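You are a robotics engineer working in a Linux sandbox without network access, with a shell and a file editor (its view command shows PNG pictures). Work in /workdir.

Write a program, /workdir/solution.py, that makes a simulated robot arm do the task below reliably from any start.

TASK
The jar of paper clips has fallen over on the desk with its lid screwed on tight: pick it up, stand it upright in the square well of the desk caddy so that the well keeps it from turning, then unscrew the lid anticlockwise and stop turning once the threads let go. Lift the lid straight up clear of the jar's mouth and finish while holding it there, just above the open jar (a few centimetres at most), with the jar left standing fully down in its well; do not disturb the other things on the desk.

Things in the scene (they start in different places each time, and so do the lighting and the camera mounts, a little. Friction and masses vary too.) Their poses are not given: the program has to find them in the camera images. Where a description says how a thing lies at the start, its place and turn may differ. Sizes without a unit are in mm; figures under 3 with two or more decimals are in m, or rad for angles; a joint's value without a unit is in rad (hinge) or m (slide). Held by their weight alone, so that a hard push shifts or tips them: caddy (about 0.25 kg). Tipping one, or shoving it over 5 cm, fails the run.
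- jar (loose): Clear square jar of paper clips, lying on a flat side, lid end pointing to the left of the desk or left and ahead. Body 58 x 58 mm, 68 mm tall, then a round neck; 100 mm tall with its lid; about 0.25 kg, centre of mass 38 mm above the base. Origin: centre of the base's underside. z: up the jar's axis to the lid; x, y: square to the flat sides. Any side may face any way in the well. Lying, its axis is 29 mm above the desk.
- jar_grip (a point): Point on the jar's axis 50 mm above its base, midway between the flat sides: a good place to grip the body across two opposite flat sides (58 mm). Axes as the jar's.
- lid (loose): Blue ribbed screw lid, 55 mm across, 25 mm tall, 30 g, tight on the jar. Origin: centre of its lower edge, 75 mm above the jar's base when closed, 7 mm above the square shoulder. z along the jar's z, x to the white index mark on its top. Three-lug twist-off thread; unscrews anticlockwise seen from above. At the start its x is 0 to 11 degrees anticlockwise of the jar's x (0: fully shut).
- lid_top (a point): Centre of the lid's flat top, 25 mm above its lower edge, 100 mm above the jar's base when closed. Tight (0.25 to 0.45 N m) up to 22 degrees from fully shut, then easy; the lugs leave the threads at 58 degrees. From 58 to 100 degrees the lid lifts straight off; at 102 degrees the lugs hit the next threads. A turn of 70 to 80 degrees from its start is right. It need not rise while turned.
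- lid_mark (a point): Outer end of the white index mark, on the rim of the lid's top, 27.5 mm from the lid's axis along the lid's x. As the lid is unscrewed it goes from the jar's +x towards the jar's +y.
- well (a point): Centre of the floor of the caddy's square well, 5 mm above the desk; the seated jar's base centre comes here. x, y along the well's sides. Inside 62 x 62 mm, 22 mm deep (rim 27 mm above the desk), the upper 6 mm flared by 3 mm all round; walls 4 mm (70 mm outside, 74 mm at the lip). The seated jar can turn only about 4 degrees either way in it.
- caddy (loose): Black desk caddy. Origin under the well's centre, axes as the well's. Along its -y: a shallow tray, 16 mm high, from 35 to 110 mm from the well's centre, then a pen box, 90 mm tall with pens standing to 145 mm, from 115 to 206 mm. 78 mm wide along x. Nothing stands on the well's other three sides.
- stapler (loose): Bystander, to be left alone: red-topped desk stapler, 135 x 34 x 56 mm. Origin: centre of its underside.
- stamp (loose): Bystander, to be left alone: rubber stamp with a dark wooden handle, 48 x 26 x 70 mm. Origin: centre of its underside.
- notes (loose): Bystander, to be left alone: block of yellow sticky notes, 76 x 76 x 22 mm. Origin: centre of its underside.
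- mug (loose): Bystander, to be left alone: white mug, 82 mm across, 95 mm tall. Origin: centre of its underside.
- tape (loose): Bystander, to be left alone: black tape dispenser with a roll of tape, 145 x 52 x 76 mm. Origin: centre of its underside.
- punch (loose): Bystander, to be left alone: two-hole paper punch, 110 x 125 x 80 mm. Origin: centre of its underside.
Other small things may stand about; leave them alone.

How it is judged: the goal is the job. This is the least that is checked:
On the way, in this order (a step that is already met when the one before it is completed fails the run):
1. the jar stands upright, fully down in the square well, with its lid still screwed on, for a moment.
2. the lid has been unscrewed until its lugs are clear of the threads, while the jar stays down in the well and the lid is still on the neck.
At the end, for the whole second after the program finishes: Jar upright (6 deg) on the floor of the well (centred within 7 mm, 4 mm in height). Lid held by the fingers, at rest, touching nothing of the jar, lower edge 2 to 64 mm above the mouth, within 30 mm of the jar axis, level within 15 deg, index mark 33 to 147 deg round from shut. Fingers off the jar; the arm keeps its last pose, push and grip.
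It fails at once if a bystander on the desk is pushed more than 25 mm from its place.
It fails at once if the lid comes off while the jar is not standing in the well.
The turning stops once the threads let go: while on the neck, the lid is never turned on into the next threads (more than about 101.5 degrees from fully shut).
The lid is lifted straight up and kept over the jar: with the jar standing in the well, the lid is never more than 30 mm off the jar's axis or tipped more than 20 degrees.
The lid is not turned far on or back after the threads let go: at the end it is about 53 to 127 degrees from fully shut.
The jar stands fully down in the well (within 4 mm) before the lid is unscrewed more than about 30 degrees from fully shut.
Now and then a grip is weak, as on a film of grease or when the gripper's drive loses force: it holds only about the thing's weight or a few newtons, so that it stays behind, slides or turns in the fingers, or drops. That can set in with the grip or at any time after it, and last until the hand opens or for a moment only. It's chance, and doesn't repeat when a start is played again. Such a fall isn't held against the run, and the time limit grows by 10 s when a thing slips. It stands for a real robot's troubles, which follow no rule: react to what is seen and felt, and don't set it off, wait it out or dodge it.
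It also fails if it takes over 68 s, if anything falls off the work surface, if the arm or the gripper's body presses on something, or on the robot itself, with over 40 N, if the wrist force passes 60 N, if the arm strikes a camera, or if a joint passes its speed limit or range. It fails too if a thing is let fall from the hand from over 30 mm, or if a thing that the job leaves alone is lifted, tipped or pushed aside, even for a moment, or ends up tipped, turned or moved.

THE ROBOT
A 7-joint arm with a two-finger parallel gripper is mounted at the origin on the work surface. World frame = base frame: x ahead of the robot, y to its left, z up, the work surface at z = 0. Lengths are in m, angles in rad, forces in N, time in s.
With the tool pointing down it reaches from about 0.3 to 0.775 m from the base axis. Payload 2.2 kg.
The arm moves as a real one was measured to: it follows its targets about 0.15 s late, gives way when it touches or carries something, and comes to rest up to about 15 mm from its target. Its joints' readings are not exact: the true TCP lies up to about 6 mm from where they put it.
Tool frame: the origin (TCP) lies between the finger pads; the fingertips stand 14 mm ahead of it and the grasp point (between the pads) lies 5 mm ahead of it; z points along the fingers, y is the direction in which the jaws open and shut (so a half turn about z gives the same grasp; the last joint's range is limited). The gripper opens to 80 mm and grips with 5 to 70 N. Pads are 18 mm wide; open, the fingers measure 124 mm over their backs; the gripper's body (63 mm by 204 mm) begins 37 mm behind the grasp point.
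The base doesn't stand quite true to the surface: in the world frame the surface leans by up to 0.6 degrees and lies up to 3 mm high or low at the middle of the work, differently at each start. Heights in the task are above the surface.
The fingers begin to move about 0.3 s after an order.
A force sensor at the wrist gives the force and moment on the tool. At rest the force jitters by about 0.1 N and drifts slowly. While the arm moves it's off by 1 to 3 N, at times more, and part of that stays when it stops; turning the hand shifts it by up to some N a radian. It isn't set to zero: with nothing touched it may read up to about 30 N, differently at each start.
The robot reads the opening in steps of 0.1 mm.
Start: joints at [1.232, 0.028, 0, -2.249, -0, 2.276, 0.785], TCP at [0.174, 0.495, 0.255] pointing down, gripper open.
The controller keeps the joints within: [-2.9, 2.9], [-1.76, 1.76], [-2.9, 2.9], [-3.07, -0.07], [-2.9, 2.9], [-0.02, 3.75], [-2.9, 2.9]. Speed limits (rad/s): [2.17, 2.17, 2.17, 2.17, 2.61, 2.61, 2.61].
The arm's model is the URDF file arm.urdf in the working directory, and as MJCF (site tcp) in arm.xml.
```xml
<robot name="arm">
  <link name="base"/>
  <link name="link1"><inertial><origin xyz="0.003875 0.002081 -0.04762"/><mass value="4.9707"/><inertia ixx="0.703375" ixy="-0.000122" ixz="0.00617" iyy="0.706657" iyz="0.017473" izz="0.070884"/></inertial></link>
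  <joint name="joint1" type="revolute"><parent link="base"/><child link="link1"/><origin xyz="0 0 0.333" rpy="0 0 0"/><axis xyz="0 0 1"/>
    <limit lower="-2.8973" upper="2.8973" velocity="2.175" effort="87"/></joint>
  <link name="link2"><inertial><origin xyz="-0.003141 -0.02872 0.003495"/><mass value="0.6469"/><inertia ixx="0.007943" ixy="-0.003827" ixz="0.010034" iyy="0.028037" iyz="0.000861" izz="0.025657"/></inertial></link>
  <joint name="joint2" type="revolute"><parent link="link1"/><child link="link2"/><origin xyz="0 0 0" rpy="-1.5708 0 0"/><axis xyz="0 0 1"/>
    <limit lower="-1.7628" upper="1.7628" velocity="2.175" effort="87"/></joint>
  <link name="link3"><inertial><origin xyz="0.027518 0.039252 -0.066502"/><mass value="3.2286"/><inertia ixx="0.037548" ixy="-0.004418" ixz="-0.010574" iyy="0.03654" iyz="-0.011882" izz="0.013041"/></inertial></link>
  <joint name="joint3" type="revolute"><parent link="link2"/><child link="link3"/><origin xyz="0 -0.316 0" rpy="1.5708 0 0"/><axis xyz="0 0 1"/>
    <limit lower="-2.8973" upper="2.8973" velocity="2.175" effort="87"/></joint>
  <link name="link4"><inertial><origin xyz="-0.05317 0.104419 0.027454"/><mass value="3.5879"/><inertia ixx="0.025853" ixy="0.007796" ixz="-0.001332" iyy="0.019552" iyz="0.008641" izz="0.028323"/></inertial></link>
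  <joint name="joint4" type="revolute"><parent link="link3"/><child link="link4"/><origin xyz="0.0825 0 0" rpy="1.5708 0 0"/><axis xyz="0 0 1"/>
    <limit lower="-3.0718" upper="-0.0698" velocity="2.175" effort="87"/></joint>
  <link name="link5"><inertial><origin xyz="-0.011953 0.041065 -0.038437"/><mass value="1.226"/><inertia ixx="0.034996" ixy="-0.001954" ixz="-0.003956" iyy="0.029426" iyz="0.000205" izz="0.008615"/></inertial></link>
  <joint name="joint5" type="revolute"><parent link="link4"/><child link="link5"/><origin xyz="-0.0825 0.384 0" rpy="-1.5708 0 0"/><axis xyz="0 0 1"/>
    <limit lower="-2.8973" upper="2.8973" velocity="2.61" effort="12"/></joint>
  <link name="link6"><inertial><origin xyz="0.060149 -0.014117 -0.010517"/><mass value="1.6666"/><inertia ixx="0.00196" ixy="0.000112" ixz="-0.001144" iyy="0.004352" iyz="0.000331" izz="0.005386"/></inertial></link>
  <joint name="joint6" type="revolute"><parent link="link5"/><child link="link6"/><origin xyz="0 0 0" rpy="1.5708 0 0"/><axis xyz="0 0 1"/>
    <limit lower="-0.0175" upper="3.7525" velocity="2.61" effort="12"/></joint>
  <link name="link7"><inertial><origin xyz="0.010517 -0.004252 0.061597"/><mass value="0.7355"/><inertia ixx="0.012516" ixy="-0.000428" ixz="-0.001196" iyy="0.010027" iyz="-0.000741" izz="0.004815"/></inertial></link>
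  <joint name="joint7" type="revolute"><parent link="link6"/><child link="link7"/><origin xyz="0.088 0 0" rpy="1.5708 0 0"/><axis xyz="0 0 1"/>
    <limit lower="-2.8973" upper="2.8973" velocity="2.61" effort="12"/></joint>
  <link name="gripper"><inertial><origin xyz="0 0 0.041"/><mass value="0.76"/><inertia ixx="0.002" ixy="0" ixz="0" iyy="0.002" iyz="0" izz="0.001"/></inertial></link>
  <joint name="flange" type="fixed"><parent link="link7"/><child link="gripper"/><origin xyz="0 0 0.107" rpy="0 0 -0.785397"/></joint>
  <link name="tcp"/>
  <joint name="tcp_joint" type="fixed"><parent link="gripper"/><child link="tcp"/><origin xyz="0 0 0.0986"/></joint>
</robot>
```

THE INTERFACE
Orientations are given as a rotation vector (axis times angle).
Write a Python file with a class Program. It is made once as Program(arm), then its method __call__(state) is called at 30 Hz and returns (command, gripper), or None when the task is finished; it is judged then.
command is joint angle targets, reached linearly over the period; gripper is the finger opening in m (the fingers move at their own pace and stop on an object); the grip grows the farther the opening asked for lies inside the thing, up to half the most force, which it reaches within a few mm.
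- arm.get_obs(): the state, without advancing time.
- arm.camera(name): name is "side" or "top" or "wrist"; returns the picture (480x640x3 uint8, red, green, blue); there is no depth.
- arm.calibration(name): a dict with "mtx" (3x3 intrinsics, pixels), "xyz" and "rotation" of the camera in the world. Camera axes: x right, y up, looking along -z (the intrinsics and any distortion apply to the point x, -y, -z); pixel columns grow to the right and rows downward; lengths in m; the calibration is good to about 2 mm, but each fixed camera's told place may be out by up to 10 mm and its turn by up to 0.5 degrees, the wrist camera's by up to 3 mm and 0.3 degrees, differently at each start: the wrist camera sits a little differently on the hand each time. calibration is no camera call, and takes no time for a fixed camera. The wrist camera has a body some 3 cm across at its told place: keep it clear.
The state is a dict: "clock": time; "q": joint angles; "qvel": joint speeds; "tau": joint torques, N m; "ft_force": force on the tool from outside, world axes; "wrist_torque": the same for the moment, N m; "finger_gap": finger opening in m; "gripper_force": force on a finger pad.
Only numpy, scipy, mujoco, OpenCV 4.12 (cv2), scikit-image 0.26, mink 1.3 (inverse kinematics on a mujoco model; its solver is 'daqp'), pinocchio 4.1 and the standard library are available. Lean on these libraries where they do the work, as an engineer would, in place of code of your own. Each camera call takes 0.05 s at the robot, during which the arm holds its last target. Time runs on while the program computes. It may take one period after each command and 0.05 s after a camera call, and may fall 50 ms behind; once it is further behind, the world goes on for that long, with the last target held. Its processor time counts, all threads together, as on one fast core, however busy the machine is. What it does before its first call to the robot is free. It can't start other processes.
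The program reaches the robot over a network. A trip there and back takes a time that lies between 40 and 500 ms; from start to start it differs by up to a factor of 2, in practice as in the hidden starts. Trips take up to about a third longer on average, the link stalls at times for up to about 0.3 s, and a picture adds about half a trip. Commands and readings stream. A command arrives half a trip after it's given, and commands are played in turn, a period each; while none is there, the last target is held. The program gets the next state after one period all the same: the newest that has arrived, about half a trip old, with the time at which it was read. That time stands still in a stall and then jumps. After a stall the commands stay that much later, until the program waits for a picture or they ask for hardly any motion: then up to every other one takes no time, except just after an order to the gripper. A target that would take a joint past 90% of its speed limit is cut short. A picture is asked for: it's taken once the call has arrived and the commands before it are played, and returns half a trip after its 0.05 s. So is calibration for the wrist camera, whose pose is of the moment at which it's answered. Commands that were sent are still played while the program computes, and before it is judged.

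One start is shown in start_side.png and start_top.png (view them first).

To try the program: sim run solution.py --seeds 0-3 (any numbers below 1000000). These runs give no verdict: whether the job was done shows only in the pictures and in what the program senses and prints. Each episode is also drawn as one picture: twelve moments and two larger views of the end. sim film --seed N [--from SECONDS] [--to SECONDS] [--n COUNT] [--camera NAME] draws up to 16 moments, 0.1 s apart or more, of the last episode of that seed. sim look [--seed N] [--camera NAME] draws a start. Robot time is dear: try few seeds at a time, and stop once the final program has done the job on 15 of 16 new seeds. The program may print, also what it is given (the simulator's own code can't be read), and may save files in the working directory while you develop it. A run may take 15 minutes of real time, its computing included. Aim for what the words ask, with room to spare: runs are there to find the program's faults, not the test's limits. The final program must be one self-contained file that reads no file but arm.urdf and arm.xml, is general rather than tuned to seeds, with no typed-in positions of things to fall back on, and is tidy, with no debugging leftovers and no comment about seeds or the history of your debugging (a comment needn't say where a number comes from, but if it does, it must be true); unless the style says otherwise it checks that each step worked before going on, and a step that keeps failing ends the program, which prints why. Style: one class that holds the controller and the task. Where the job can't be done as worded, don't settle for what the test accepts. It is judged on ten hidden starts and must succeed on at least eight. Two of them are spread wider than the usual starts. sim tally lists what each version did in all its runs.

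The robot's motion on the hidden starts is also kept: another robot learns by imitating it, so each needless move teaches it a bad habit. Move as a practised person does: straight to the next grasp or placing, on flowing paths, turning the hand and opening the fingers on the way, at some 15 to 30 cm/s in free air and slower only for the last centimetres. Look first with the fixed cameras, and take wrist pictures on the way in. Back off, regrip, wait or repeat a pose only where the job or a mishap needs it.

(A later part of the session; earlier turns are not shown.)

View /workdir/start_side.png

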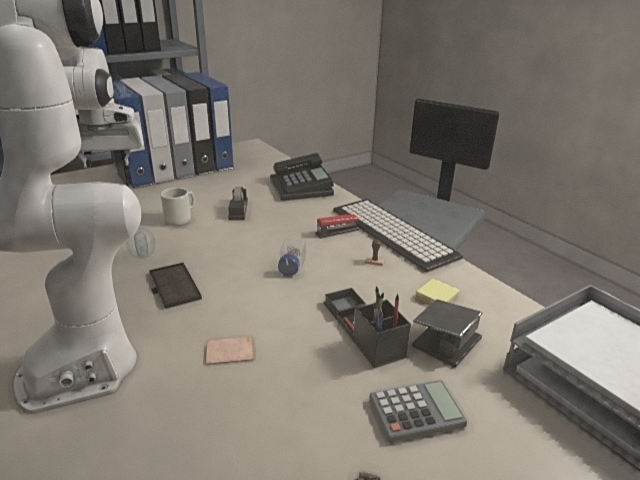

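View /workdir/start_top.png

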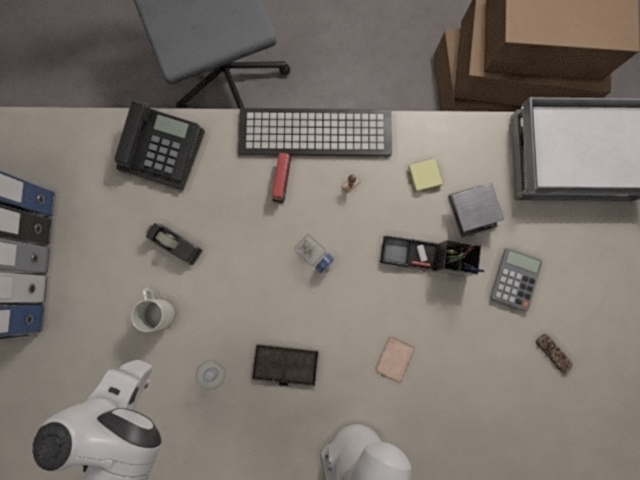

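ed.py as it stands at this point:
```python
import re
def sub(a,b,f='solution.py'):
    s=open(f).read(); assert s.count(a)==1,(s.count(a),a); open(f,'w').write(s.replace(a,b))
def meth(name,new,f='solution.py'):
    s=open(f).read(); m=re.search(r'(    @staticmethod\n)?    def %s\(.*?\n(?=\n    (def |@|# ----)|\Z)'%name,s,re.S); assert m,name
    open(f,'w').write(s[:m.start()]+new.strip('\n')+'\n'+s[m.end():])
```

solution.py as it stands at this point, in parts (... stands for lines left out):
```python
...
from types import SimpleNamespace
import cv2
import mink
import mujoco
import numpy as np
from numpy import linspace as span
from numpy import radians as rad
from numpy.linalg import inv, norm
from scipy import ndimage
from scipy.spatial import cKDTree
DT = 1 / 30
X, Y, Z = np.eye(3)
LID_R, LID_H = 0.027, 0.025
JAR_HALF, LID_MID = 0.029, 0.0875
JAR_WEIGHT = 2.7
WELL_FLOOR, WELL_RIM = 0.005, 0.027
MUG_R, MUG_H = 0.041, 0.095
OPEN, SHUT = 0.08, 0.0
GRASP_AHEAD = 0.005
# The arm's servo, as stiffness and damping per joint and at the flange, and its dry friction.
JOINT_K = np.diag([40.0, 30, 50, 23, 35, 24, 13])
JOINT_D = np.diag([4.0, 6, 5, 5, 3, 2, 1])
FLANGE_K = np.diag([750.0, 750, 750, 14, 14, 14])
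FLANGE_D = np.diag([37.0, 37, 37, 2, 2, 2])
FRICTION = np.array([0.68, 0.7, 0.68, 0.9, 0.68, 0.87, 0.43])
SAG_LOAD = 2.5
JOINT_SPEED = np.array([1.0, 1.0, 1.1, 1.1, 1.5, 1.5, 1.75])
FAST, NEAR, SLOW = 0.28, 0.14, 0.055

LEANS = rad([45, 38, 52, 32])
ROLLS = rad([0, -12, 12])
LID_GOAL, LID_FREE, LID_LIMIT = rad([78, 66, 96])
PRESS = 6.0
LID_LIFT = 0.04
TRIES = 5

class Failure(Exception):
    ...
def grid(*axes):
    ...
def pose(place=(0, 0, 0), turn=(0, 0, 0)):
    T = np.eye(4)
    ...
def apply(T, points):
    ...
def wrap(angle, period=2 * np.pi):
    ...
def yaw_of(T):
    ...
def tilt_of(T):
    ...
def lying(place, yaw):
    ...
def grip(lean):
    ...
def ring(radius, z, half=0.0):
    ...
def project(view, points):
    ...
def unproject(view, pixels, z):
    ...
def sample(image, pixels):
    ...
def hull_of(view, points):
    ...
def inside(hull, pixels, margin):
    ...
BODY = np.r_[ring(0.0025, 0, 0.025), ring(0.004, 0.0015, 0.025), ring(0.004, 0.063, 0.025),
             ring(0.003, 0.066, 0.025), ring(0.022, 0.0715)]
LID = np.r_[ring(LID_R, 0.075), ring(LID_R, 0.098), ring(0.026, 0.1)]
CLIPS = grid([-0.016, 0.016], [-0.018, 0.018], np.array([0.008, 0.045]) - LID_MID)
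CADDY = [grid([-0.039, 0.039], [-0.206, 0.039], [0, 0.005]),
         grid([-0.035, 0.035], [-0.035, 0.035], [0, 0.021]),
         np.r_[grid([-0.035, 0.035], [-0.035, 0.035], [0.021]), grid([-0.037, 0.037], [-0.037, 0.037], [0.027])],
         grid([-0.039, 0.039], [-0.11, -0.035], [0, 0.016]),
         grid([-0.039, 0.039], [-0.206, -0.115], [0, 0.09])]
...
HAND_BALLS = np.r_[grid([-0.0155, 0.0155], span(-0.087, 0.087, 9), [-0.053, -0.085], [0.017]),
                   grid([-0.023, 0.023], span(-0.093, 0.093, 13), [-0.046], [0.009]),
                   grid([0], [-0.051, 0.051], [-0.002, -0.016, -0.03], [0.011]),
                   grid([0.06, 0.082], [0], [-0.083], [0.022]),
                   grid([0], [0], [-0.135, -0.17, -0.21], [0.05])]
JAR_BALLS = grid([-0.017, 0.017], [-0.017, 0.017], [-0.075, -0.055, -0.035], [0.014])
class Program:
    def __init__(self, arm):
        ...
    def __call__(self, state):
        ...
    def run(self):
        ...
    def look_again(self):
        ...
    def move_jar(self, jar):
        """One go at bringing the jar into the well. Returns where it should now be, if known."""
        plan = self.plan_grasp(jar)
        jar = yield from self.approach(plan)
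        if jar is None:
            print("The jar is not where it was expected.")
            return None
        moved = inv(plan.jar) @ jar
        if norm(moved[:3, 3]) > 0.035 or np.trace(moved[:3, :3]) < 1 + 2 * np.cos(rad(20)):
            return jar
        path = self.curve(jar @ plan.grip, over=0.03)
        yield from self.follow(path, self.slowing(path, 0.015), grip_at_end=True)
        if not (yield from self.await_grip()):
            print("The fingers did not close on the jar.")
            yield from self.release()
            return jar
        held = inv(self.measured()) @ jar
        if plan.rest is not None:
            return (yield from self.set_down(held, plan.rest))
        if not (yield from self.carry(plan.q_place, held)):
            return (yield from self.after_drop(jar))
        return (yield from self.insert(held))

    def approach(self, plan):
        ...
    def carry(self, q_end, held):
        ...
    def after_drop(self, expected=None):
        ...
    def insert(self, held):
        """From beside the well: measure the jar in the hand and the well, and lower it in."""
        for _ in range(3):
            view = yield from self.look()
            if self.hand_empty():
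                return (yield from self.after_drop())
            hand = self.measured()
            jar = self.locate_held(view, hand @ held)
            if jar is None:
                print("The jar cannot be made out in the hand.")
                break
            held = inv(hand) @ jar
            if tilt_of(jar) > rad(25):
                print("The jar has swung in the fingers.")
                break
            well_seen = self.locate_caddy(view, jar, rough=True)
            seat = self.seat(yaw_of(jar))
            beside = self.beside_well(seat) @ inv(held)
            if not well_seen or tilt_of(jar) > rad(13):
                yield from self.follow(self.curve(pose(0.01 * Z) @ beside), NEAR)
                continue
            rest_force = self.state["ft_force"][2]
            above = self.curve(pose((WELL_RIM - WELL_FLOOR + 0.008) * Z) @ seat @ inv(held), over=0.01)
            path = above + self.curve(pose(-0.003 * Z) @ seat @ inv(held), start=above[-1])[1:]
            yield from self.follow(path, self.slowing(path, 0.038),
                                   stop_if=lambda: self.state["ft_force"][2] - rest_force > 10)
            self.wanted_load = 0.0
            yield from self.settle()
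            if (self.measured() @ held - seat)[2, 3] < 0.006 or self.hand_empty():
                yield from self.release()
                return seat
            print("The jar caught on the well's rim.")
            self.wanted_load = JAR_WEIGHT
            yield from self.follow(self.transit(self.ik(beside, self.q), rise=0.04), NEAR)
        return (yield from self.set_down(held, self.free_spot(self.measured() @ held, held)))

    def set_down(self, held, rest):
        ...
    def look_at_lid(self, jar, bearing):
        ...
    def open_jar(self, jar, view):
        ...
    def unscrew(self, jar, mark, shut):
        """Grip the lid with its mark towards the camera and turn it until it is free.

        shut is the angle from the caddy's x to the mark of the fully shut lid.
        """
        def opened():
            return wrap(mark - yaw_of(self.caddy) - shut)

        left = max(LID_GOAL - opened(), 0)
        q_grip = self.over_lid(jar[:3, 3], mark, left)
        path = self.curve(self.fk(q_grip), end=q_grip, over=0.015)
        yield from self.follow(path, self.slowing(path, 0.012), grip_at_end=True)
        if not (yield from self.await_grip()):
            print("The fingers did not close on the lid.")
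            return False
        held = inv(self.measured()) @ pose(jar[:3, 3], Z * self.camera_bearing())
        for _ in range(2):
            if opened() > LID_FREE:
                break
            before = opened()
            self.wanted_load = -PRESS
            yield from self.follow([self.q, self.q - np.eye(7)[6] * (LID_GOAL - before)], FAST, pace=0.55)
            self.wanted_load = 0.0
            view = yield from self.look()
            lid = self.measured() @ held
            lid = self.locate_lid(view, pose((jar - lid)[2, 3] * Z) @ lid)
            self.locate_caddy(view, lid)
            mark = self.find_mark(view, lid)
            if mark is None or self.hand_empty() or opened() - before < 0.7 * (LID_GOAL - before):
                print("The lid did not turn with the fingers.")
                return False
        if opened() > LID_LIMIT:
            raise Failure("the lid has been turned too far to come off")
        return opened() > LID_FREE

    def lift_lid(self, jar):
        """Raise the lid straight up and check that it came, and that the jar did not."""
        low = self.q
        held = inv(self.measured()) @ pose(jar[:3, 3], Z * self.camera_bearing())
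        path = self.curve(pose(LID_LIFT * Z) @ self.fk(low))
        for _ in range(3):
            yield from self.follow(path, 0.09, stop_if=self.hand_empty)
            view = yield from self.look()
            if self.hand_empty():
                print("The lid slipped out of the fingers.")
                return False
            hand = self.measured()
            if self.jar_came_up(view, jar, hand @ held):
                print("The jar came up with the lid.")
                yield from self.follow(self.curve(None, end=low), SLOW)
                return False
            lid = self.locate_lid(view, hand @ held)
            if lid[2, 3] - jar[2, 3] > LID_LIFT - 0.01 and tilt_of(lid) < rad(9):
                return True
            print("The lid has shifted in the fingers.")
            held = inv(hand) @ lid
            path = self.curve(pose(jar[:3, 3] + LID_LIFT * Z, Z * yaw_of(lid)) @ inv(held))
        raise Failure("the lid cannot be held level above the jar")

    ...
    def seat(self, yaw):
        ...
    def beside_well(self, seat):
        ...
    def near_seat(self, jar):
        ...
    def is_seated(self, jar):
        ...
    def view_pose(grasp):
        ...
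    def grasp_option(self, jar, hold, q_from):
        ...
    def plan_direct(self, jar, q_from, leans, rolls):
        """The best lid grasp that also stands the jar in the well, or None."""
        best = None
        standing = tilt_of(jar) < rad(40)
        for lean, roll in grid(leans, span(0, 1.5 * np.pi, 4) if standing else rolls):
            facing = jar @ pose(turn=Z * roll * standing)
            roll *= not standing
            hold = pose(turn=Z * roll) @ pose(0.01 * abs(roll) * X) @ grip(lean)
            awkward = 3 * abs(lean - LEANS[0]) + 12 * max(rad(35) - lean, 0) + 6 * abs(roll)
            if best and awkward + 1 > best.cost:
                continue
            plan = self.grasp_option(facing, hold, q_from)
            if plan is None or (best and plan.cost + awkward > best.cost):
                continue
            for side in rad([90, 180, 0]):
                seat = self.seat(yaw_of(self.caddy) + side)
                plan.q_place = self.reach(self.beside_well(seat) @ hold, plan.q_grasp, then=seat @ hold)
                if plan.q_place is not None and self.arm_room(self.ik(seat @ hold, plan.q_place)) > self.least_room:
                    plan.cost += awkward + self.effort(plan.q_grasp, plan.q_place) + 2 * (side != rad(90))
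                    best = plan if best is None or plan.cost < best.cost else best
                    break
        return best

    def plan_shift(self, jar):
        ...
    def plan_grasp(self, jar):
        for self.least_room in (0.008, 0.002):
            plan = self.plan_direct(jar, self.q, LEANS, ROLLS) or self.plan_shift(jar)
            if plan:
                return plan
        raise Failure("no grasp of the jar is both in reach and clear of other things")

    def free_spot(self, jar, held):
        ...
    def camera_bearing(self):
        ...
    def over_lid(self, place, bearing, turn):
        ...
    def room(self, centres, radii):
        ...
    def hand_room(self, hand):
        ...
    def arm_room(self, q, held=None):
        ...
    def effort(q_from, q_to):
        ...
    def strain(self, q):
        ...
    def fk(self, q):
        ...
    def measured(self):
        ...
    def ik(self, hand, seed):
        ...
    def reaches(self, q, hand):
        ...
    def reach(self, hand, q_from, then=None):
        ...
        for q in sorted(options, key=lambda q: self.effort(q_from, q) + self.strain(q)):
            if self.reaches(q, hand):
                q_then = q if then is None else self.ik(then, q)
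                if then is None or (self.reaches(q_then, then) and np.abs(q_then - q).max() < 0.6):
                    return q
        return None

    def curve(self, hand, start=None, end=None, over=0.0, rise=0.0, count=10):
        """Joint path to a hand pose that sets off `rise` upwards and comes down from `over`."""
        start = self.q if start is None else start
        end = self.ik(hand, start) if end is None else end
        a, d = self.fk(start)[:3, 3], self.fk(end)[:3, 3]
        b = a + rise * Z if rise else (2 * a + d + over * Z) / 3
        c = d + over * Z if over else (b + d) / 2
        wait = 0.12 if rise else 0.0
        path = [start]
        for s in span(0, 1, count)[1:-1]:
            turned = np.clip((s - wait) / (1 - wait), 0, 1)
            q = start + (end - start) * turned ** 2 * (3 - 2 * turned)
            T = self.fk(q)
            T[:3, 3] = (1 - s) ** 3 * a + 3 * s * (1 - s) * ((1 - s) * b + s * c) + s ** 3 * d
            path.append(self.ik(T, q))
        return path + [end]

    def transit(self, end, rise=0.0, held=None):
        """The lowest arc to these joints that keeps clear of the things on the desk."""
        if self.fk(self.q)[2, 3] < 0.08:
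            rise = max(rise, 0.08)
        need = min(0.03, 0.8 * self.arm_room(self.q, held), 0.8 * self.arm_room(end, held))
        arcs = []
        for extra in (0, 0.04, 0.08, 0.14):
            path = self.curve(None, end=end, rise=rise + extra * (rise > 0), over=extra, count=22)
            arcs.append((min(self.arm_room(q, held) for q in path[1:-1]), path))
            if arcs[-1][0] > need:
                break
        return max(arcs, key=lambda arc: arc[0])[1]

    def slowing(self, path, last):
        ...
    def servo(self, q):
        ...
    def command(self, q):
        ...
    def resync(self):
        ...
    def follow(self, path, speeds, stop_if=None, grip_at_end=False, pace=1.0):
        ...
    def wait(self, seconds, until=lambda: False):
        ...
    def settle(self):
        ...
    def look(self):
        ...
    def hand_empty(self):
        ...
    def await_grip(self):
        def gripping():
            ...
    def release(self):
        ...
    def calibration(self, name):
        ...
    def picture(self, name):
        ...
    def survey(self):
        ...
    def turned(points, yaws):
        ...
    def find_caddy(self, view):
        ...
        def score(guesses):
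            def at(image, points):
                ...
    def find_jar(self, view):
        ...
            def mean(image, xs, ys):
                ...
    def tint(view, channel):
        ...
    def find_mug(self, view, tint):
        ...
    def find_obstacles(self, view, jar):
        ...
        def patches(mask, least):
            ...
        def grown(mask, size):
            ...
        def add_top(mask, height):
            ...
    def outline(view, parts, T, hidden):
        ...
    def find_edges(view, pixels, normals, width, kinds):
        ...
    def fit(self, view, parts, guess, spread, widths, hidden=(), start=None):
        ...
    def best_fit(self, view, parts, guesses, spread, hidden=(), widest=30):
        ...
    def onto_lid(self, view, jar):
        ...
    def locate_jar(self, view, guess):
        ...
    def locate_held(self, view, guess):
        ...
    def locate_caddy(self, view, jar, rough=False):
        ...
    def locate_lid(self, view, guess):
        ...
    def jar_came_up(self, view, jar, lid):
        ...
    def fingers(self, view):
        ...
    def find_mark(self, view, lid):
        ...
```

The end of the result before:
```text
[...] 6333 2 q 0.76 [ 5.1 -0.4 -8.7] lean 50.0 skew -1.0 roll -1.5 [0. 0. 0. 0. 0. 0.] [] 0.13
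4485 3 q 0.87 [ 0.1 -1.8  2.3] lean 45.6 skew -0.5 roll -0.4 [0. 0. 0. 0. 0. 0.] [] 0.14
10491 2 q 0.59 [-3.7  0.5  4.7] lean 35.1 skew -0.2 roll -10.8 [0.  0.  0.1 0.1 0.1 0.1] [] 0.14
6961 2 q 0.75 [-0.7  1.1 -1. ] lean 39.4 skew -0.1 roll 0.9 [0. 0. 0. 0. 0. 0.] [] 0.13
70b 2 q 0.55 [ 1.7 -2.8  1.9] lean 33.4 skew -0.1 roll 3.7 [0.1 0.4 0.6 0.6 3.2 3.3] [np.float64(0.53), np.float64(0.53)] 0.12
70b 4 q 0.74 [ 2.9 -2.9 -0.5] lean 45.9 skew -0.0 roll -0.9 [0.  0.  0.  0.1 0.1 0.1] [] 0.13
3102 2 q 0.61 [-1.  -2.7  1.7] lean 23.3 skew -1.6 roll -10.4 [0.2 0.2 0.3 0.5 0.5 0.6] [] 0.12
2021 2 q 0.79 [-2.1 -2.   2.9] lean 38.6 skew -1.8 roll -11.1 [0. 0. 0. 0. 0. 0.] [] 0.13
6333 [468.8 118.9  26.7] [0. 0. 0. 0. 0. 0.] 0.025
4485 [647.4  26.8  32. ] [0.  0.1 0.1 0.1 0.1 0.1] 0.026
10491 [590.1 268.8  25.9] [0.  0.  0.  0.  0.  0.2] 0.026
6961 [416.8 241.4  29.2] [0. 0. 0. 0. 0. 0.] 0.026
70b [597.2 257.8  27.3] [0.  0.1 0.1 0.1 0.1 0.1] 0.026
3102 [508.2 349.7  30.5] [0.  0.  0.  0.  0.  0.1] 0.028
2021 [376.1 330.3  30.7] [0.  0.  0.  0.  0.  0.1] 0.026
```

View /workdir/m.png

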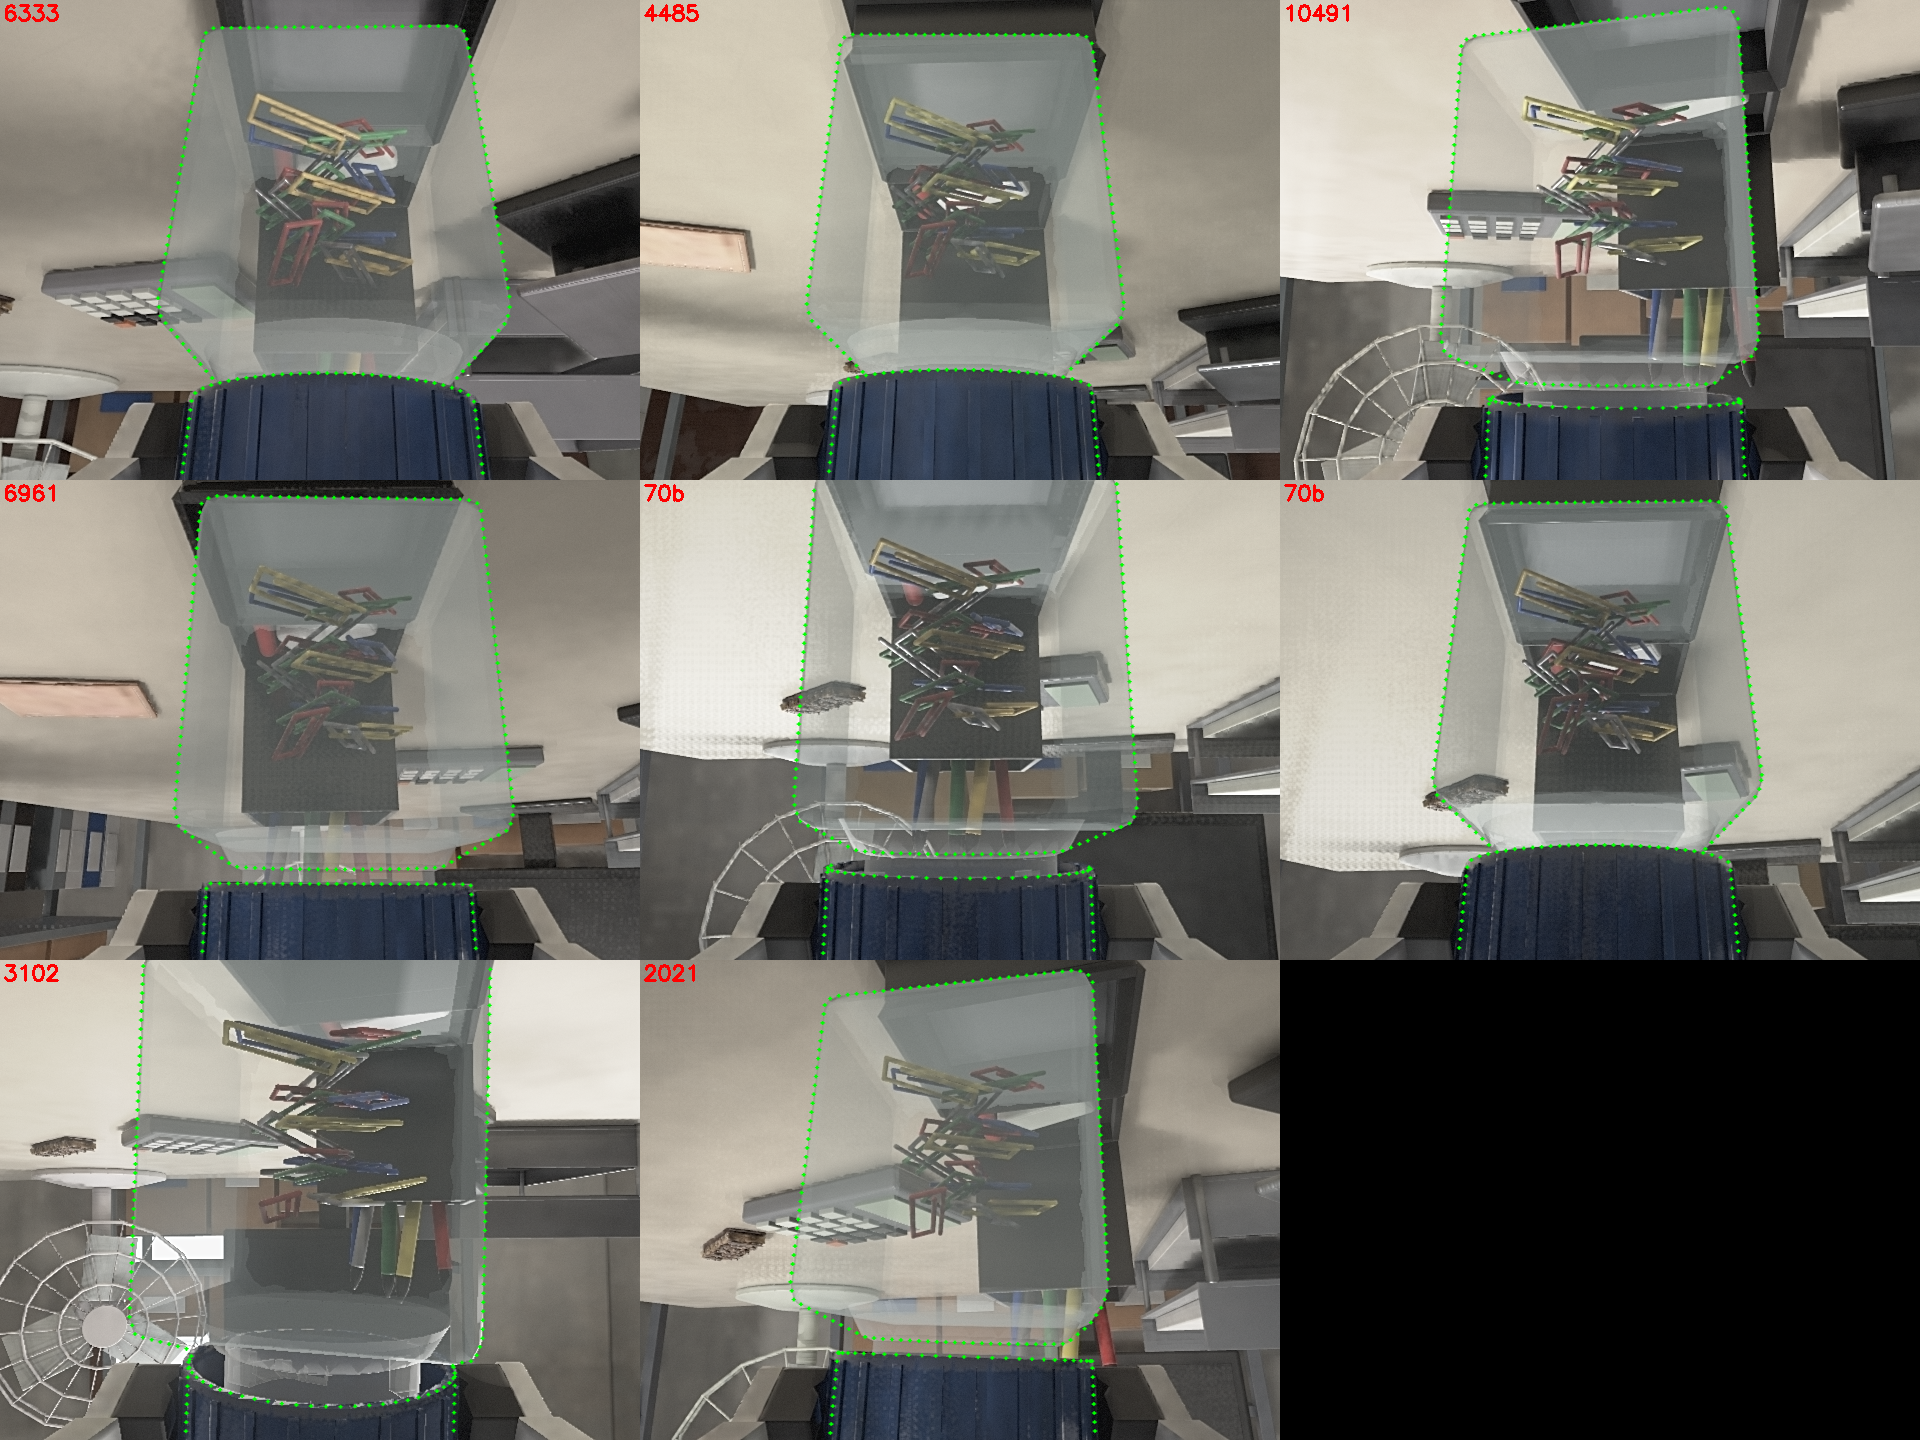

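```bash
cd /workdir && python - <<'E'
from ed import *
sub("LEANS = rad([45, 38, 52, 32])","LEANS = rad([45, 38, 52, 31])")
sub('''    def curve(self, hand, start=None, end=None, over=0.0, rise=0.0, count=10):
        """Joint path to a hand pose that sets off `rise` upwards and comes down from `over`."""
        start = self.q if start is None else start
        end = self.ik(hand, start) if end is None else end
''','''    def path_to(self, hand, start=None, over=0.0):
        """Joint path to a nearby hand pose."""
        start = self.q if start is None else start
        return self.curve(start, self.ik(hand, start), over=over)

    def curve(self, start, end, over=0.0, rise=0.0, count=10):
        """Joint path on which the hand sets off `rise` upwards and comes down from `over`."""
''')
sub("self.curve(None, end=end, rise=","@@(self.q, end, rise=")
sub("self.curve(None, end=low)","@@(self.q, low)")
sub("self.curve(self.fk(q_grip), end=q_grip, over=0.015)","@@(self.q, q_grip, over=0.015)")
sub("return self.curve(start, self.ik","return @@(start, self.ik")
s=open('solution.py').read().replace("self.curve(","self.path_to(").replace("@@(","self.curve("); open('solution.py','w').write(s)
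sub("""        for self.least_room in (0.008, 0.002):
""","""        for clearance in (0.008, 0.002):
            self.least_room = clearance
""")
sub("3 * abs(lean - LEANS[0]) + 12 * max(rad(35) - lean, 0) + 6 * abs(roll)","3 * abs(lean - LEANS[0]) + 12 * max(rad(35) - lean, 0) + 6 * abs(roll)")
E
python show.py 2021; python t4.py 0 80 | grep -c SHIFT
```

View /workdir/m2.png

```text
6
```

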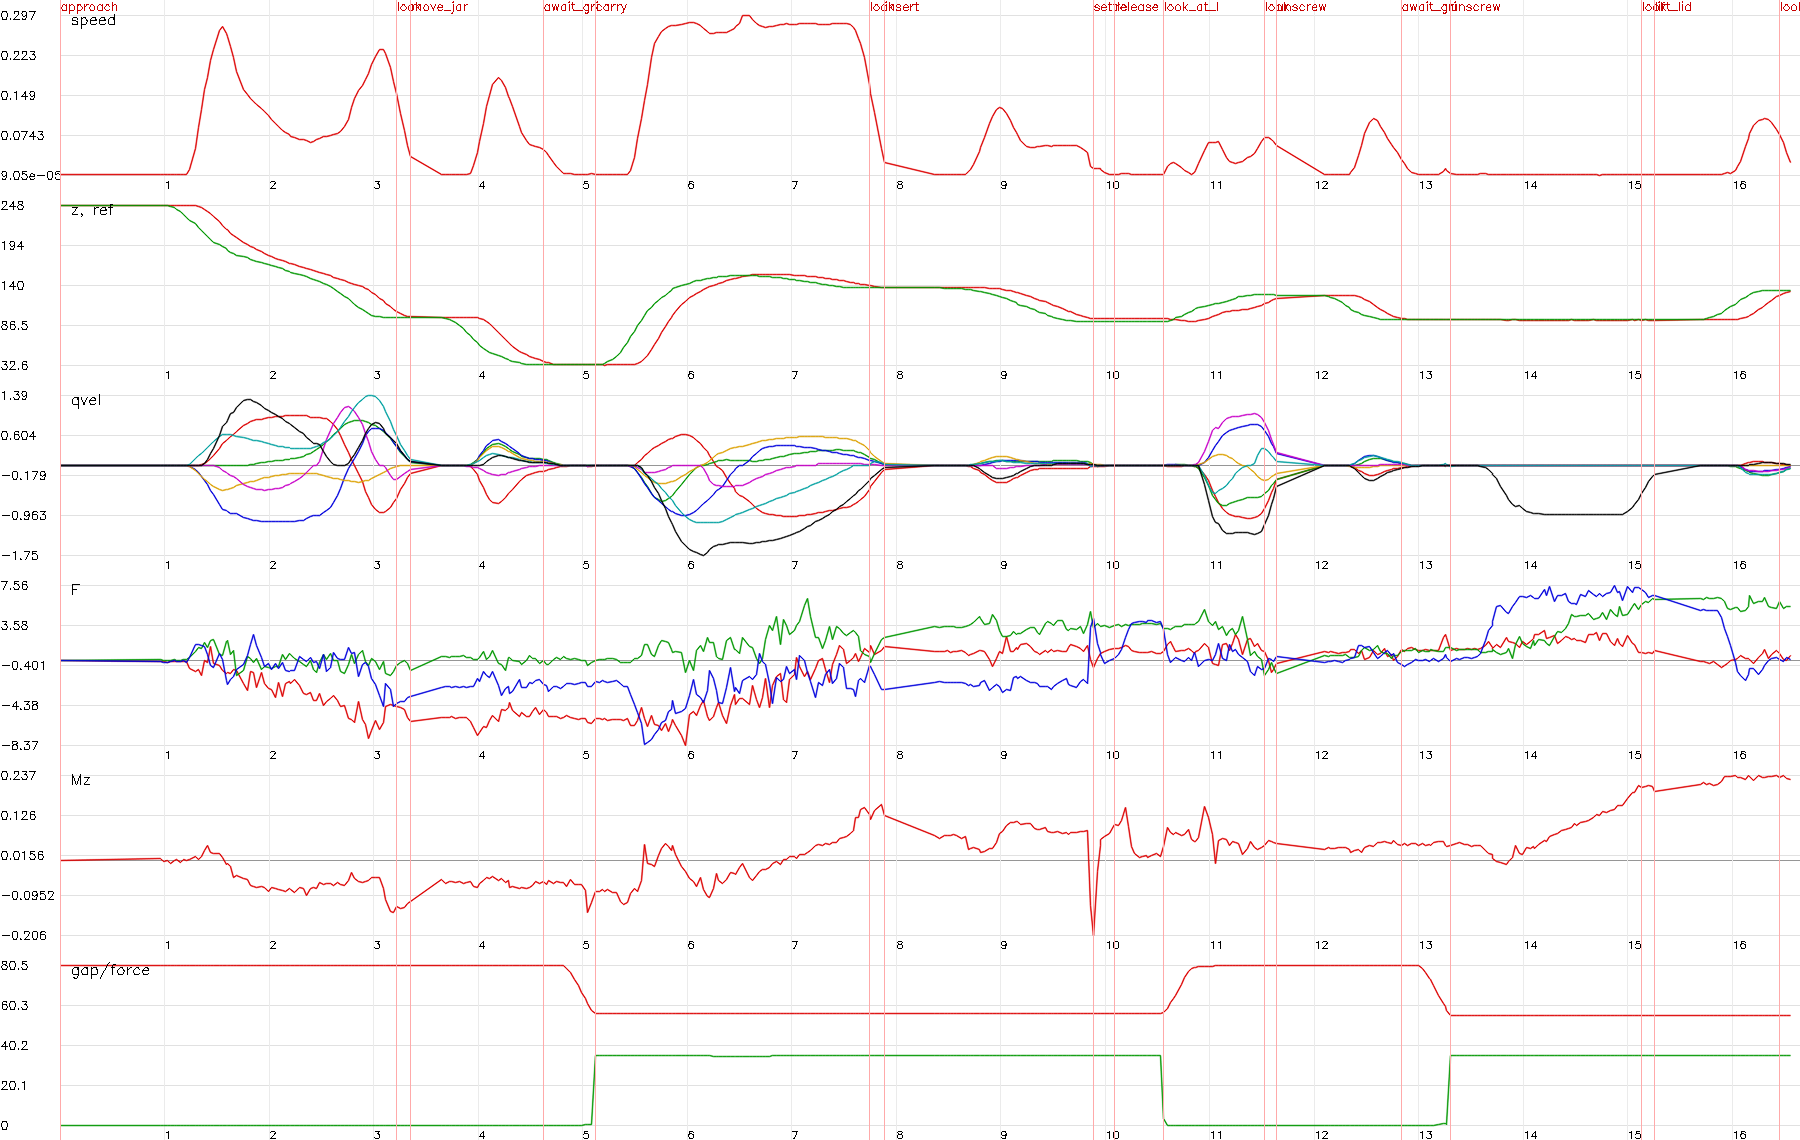

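```bash
cd /workdir && python - <<'E'
from ed import *
sub("JOINT_SPEED = np.array([1.0, 1.0, 1.1, 1.1, 1.5, 1.5, 1.75])","JOINT_SPEED = np.array([1.2, 1.1, 1.3, 1.2, 1.6, 1.6, 1.75])")
E
cat > devfault.py <<'E'

_B2 = Program
class Program(_B2):
    def __init__(s, arm):
        super().__init__(arm); s.todo=list(FAULTS); s.n=0
    def __call__(s, st):
        r=super().__call__(st)
        if r is None or not s.todo: return r
        tag,a,b,ease=s.todo[0]
        if s.n or (s.where()==tag and s.opening==SHUT and st['gripper_force']>15):
            s.n+=1
            if s.n==max(1,round(a*30)): s.gap=st['finger_gap']; print('%.1f FAULT'%st['clock'],s.todo[0])
            if s.n>b*30: s.todo.pop(0); s.n=0
            elif s.n>=max(1,round(a*30)): r=(r[0],min(.08,s.gap+ease) if s.opening==SHUT else s.opening)
        return r
E
cat > gof.sh <<'E'
(cat solution.py devtail.py; echo "FAULTS=$2"; cat devfault.py) > devf.py; sim run devf.py --seeds $1
E
sh gof.sh 3 "[('carry.follow',0,0.8,0.002),('unscrew.follow',0.5,2.2,0.002),('lift_lid.follow',0,0.8,0.002)]"; sh gof.sh 17 "[('carry.follow',1.2,1.7,0.004)]"
```

```text
seed 3: stopped at 78.00 s: out of time (78.0 s, 1.57 s of it while the program computed)
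  peaks (forces smoothed over 0.04 s; joint_speed as a share of its limit): {'wrist_N': 23.74, 'joint_speed': 1.01}
  printed:
    plan [469.4 117.7  29. ] lean 45 roll 0 room 100 
    4.0 pic1 err [ 0.2 -0.2  0.1] v 0.003
         jar   q 0.68 [469.9 119.2  26.3] tilt 88.5 yaw 144.2 inhand [-26.2   1.2  67.5] lean 46.7 skew 3.6
    5.6 grip True 54.9 mm 35 N err [0.3 0.4 0.1]
    5.6 FAULT ('carry.follow', 0, 0.8, 0.002)
    The jar slipped out of the fingers.
seed 3 drawn, picture: /workdir/pics/film_17_3.png
1 run
seed 17: ran (25.33 s, 1.02 s of it while the program computed)
  peaks (forces smoothed over 0.04 s; joint_speed as a share of its limit): {'wrist_N': 4.76, 'joint_speed': 0.68}
  printed:
    plan [552.7 187.2  29. ] lean 45 roll 0 room 74 
    3.8 pic1 err [1.1 1.  0.1] v 0.002
         jar   q 0.67 [562.5 181.7  34.3] tilt 89.7 yaw -58.8 inhand [-13.8   0.6  68.7] lean 45.6 skew -1.0
    5.3 grip True 55.2 mm 35 N err [0.7 0.4 0.5]
    6.5 FAULT ('carry.follow', 1.2, 1.7, 0.004)
    8.1 pic2 err [ 2.4 -1.5  1.5] v 0.001
    The jar slipped out of the fingers.
    plan [515.  115.5  29. ] lean 45 roll 0 room 61 
    15.9 pic4 err [1.5 0.2 0.1] v 0.001
         jar   q 0.67 [524.2 110.9  32.7] tilt 89.6 yaw -1.9 inhand [-16.1  -0.3  68.5] lean 45.5 skew 3.9
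    17.5 grip True 54.8 mm 35 N err [0.9 0.4 0.3]
    20.1 pic5 err [0.8 0.4 0.4] v 0.003
         jar   q 0.81 [524.6 -30.3 137. ] tilt 1.0 yaw 90.3 inhand [-1.1 -2.   1.1] lean 45.6 skew -0.4
         caddy q 0.63 [540.4 -62.   -1. ] tilt 0.2 yaw 5.2 
    23.8 pic6 err [ 0.9 -0.  -0.7] v 0.014
         jar   q 0.60 [542.3 -64.   94.7] tilt 0.8 yaw 94.8 inhand [-1.7  0.4 29.1] lean 89.0 skew 0.2
         caddy q 0.86 [540.9 -66.1   2.8] tilt 0.7 yaw 4.7 
         mark None
    Stopped: the lid's index mark cannot be seen
    id 17608
seed 17 drawn, picture: /workdir/pics/film_18_17.png
1 run
```

View /workdir/pics/film_17_3.png

```bash
cd /workdir && python show.py 17608
```

View /workdir/m.png

View /workdir/m2.png

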